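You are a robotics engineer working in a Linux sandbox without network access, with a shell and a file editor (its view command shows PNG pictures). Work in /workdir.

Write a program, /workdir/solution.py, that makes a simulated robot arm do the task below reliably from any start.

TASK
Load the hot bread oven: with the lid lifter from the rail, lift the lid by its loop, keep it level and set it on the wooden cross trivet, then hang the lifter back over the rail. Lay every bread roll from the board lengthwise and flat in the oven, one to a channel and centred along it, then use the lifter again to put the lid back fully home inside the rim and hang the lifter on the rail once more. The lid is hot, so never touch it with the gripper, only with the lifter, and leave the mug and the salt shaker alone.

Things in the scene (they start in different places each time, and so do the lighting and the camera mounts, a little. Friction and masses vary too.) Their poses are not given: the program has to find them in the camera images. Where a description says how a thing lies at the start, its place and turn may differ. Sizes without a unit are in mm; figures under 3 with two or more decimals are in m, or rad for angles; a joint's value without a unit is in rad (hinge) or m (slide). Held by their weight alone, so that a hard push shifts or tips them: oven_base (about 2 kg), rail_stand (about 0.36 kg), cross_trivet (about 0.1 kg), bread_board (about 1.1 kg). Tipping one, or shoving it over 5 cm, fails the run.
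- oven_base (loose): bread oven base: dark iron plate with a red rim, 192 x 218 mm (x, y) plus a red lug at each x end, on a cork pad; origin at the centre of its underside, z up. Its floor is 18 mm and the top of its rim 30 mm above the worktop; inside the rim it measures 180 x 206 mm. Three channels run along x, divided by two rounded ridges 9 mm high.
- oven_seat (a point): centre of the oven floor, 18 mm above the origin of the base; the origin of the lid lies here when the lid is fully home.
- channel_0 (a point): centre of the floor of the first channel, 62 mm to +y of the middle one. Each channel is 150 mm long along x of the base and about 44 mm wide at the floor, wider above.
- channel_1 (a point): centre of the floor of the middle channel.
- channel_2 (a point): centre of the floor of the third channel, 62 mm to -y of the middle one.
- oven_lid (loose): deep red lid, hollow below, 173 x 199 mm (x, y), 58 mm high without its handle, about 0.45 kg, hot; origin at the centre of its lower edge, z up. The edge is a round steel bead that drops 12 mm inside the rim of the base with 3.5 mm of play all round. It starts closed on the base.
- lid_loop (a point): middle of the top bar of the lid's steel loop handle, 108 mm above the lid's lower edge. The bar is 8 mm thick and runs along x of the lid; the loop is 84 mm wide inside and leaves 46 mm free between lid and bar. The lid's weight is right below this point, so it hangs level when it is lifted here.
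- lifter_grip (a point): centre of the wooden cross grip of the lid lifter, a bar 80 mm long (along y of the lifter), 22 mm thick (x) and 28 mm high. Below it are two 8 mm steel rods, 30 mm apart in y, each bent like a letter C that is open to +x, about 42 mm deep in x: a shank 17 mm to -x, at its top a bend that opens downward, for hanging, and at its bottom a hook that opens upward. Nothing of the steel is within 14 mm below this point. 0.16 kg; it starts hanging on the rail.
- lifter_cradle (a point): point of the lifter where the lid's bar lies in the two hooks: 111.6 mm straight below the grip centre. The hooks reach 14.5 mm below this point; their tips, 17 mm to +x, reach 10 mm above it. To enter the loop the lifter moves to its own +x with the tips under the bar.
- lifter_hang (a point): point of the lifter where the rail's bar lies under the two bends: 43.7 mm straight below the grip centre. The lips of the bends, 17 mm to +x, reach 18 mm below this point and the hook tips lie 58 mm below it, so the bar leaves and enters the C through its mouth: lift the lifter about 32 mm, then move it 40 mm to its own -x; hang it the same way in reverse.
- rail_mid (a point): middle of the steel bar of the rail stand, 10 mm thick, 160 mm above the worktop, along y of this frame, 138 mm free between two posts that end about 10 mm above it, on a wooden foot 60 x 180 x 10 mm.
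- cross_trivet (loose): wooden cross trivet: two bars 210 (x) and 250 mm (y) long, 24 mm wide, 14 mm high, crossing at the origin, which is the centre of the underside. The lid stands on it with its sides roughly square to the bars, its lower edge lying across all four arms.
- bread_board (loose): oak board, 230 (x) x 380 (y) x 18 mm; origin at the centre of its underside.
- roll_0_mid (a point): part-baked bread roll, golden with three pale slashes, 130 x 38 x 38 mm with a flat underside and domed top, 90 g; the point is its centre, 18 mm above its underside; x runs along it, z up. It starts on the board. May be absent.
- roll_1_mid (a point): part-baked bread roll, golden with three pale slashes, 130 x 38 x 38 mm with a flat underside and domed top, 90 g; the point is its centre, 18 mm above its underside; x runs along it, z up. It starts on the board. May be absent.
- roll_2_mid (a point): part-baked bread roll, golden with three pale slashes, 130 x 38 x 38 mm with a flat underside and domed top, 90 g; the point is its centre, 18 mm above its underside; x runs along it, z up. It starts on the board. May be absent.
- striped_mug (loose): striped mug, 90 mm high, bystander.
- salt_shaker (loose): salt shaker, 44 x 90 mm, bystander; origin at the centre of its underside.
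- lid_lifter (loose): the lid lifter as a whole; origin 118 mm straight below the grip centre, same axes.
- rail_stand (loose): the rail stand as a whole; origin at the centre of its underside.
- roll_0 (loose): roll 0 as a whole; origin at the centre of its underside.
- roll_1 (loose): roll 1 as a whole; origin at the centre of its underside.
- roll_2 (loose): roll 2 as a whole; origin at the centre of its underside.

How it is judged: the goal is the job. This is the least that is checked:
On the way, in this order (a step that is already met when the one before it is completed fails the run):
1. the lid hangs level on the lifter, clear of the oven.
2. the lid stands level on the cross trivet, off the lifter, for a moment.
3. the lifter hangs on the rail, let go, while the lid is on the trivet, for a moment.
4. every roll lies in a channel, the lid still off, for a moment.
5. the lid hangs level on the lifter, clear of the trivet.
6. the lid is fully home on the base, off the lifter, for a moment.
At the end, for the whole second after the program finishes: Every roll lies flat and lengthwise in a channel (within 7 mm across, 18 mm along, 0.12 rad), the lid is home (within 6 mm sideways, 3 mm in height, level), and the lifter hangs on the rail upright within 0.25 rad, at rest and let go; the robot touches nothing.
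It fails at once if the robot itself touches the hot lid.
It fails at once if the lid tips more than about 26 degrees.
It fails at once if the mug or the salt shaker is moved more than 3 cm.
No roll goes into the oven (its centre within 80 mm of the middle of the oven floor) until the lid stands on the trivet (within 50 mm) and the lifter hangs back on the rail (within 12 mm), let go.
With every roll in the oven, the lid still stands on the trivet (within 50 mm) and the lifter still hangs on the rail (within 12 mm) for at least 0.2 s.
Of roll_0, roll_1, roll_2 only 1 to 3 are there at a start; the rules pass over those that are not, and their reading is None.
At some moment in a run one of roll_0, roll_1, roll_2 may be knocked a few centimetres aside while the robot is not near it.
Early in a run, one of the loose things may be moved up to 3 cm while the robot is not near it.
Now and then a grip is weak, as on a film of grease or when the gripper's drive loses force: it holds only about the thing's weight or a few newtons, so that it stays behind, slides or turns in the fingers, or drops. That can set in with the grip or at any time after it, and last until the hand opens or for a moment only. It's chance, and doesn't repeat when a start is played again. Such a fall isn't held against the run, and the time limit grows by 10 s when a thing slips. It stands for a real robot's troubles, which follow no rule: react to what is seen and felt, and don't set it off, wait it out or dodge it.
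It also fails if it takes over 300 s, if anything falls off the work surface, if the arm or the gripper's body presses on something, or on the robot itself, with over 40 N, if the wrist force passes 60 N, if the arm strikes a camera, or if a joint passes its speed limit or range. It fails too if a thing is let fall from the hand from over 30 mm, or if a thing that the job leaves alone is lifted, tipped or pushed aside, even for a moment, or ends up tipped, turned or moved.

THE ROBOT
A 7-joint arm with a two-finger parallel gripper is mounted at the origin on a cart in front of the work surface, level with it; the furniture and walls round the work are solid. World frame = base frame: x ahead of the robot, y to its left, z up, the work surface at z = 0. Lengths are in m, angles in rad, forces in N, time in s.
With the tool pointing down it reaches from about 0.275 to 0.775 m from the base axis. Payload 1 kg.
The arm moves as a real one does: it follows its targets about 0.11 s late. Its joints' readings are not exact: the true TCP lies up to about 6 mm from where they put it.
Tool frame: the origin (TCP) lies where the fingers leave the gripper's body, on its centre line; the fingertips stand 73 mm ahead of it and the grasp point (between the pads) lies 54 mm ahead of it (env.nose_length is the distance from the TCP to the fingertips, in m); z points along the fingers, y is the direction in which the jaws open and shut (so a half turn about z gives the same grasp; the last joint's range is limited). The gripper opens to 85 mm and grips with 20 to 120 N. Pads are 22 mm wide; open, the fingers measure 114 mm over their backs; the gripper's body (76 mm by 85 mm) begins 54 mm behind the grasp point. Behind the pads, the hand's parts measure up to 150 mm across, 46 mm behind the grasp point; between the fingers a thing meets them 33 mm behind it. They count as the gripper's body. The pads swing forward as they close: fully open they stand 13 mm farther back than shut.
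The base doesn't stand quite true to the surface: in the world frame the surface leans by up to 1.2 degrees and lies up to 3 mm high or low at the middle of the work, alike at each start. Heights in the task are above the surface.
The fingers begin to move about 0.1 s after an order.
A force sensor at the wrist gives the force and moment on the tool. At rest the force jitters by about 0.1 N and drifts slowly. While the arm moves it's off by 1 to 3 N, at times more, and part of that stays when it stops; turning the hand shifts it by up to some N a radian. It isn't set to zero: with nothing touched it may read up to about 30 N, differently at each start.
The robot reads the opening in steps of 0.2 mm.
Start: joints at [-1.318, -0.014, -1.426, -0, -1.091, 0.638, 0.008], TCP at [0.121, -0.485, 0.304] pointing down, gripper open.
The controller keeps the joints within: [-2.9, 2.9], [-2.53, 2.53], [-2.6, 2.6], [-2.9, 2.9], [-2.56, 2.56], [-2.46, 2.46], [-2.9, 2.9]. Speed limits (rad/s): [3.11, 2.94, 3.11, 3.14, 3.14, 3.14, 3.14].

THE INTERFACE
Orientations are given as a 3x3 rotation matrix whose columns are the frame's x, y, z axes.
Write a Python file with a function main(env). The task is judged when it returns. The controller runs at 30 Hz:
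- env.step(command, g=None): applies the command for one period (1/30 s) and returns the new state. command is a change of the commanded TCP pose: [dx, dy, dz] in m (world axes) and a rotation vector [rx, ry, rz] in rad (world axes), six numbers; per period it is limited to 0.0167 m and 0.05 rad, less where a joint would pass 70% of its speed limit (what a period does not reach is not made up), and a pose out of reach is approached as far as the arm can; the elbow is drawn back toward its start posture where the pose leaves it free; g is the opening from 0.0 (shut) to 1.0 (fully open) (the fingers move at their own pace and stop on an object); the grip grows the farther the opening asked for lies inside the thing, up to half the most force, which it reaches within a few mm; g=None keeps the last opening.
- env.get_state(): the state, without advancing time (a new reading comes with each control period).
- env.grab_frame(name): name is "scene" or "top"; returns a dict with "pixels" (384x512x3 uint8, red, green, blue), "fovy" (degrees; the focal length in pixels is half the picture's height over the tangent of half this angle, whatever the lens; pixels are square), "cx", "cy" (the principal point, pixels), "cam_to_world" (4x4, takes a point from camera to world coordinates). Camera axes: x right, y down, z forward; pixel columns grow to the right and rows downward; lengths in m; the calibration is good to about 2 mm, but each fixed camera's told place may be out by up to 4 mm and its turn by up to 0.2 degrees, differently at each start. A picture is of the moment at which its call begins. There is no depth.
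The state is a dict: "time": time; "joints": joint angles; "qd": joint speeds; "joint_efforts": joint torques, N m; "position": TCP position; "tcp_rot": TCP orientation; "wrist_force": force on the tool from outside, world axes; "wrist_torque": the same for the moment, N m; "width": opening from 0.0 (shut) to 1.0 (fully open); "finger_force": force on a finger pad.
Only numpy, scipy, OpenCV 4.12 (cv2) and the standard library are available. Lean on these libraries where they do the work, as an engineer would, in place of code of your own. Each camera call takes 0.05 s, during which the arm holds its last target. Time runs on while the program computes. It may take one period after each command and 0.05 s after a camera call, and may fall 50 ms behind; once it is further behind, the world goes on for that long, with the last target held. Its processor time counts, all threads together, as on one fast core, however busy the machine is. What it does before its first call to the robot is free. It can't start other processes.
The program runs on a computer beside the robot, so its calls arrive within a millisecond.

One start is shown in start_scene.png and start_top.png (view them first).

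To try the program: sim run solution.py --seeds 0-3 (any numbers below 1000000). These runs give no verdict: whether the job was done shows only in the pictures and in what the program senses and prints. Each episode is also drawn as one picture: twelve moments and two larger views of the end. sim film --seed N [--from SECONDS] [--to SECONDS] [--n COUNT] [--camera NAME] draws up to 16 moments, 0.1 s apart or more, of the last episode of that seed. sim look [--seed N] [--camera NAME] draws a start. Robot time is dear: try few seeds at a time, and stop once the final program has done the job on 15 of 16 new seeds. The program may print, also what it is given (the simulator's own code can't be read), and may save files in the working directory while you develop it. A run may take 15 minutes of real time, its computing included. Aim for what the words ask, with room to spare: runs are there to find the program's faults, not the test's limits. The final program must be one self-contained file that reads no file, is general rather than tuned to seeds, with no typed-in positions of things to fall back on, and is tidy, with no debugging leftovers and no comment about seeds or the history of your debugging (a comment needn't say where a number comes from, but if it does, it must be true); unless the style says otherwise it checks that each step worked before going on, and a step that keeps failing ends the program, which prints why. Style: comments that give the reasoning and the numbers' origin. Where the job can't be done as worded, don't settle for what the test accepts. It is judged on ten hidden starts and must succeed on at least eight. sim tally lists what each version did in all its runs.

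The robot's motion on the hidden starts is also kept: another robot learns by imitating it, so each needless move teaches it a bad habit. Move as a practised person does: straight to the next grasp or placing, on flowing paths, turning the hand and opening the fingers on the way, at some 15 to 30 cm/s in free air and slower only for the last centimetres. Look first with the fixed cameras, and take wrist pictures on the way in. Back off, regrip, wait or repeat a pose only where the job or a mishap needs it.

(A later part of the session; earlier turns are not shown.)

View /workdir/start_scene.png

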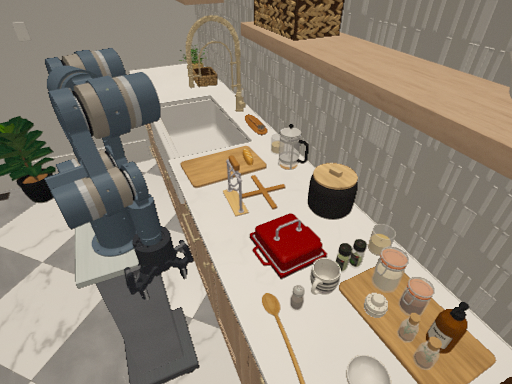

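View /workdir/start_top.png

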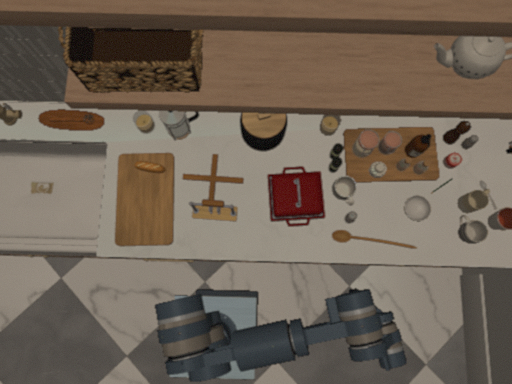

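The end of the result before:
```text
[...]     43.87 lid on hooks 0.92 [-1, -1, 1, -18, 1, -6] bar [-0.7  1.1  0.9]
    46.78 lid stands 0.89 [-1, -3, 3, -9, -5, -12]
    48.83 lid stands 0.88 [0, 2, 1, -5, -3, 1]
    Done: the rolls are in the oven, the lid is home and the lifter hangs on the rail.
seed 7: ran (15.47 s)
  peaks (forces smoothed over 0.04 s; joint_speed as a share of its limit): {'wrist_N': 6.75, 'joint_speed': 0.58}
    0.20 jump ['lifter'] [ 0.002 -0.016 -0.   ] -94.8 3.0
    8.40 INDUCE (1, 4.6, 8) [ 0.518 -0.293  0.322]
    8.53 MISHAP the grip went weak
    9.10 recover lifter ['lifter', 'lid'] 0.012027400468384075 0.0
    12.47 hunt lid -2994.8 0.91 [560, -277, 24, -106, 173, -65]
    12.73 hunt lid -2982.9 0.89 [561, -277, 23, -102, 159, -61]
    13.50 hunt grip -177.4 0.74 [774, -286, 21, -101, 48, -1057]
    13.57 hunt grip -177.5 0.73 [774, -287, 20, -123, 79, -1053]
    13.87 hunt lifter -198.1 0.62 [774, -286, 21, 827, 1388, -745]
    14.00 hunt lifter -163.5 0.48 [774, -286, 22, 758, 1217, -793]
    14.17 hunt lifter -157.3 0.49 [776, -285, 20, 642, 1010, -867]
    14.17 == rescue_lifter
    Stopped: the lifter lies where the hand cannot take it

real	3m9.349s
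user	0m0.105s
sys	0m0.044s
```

```bash
cd /workdir; sim film --seed 1 --from 9.5 --to 11.0 --n 12; sim film --seed 7 --from 8.3 --to 9.8 --n 12; sim film --seed 3 --from 5.8 --to 30 --n 16; sed -n '/^seed 3: ran/,/^seed 5/p' last.log | sed -n '14,75p' | cut -c1-150
```

```text
picture: /workdir/pics/part_0_1.png
picture: /workdir/pics/part_1_7.png
picture: /workdir/pics/part_2_3.png
    5.83 INDUCE (1, 1.9, 8) [ 0.492 -0.135  0.283]
    5.97 MISHAP the grip went weak
    6.57 recover lifter ['lifter'] 0.012027400468384075 0.0
    9.37 follow ('rail',) ['scene', 'top'] 0.86 1117 [0, 0, 0, 0, 0, 5]
    9.47 follow ('trivet',) ['scene', 'top'] 0.91 1207 [0, 0, 0, 0, 0, 0]
    9.60 follow ('base',) ['scene', 'top'] 0.72 1930 [0, 0, 0, 0, 0, 0]
    9.73 lifter on rail -1.66 83 [6, -1, 0, 0, 131, 0]
    10.50 hunt grip -105.9 0.48 [479, -195, 95, -46, 30, -1227]
    10.63 hunt grip -106.6 0.48 [480, -195, 95, -59, 51, -1252]
    11.00 hunt lifter -167.7 0.75 [481, -198, 97, 477, 674, -1193]
    11.20 hunt lifter -149.0 0.62 [480, -199, 97, 538, 735, -1161]
    11.40 hunt lifter -108.4 0.37 [479, -199, 99, 765, 990, -1008]
    11.40 == rescue_lifter
    11.40 rescue 0.7744913306295113 0.3872456653147556 7.979947900307871e-05
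    15.80 hand [ 0.491 -0.227  0.171] total [-0.3  2.5  0. ] 0.74
    15.88 hand [ 0.49  -0.227  0.171] total [-0.1  2.8  0. ] 0.75
    17.67 way out [0. 0. 1.]
    17.93 grip lifter 0.0785 70.94196438789368 [0, 0, -1, 0, 1, 0]
    27.48 hand [ 0.528 -0.036  0.296] total [0.5 3.2 0. ] 0.82
    27.52 follow ('rail',) ['scene'] 0.86 502 [0, 0, 0, 0, 0, -1]
    27.52 jump ['lifter'] [ 0.001 -0.    -0.009] -35.8 -24.1
    27.55 lifter in hand 0.6 216 [0, 0, -6, 0, -9, 0]
    28.85 == take_lifter
    30.82 hand [ 0.453 -0.004  0.314] total [0.2 2.8 0. ] 0.78
    30.97 follow ('rail', 'lifter') ['scene'] 0.86 619 [0, -1, 0, 0, 0, -4]
    31.03 lifter on rail 0.6 187 [1, 2, 0, 0, 34, 0]
    31.25 follow ('base', 'lid') ['scene', 'top'] 0.91 6097 [0, 0, 0, 0, 0, -2]
    31.92 grip lifter 0.0215 59.67557674390264 [0, 0, 0, -3, -18, -59]
    31.92 == hook_lid trivet
    34.37 hand [ 0.463 -0.218  0.271] total [0.8 2.8 0. ] 0.85
    34.40 follow ('base', 'lid') ['scene'] 0.92 3212 [0, 0, 0, 0, 0, -2]
    34.50 lifter in hand 0.62 316 [0, 0, 2, 6, 0, 0]
    34.68 follow ('rail',) ['scene', 'top'] 0.9 997 [0, 0, 0, 0, 0, 1]
    34.78 follow ('trivet',) ['scene', 'top'] 0.87 1079 [0, 0, 0, 0, 0, 0]
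    35.35 == carry_lid trivet
    36.22 lid weighs 4.8
    38.72 hand [ 0.578 -0.033  0.317] total [1.4 4.  0. ] 0.85
    38.98 lid on hooks 0.93 [3, 4, -1, 15, -7, -36] bar [ 2.   2.1 -1.1]
    39.85 == hang_lifter
    41.45 hand [ 0.513 -0.002  0.307] total [1. 4. 0.] 0.83
    41.57 follow ('rail',) ['scene'] 0.84 518 [0, -1, 0, 0, 0, 2]
    41.60 lifter in hand 0.49 236 [0, 0, 0, 40, 0, 0]
    41.70 lid stands 0.92 [-3, 1, -3, -14, 2, 49]
    41.85 follow ('board',) ['scene', 'top'] 0.89 4892 [-1, 0, 0, 0, 0, 0]
    41.95 follow ('roll0',) ['scene', 'top'] 0.48 102 [-1, 0, 0, 0, 0, 14]
    42.95 == pick_roll roll0
    44.97 hand [0.468 0.247 0.18 ] total [-0.6  1.8  0. ] 0.74
    44.97 jump ('roll0',) [-0.044  0.     0.   ] -5.3 5.3
    45.03 follow ('roll0',) ['scene'] 0.7 68 [-2, 43, 0, 0, 0, 0]
    45.03 line up [-0.043 -0.001 -0.038 -0.     0.     0.   ]
    45.22 lifter on rail 0.69 379 [0, 2, 0, 0, 5, 0]
    46.35 grip roll0 0.0361 61.021425939397886 [0, 1, 0, -4, -18, -58]
    46.35 == place_roll roll0
    49.07 hand [ 0.453 -0.279  0.164] total [1.  3.1 0. ] 0.83
    49.13 follow ('base',) ['scene'] 0.91 2708 [0, 1, 0, 0, 0, 0]
    49.20 roll0 in hand 0.68 289 [3, 0, -1, 0, -10, 0]
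    50.08 == take_lifter
    51.95 hand [ 0.452 -0.032  0.321] total [0.5 2.9 0. ] 0.79
    52.07 follow ('rail', 'lifter') ['scene'] 0.86 613 [0, 0, 0, 0, 0, -3]
    52.10 lifter on rail 0.55 185 [1, 2, 0, 0, 14, 0]
    52.25 follow ('roll0',) ['scene', 'top'] 0.83 649 [-3, 0, 0, 0, 0, 2]
    52.25 roll0 in oven [-3, 0, 0, 0, 0, 2]
```

View /workdir/pics/part_0_1.png

View /workdir/pics/part_1_7.png

View /workdir/pics/part_2_3.png

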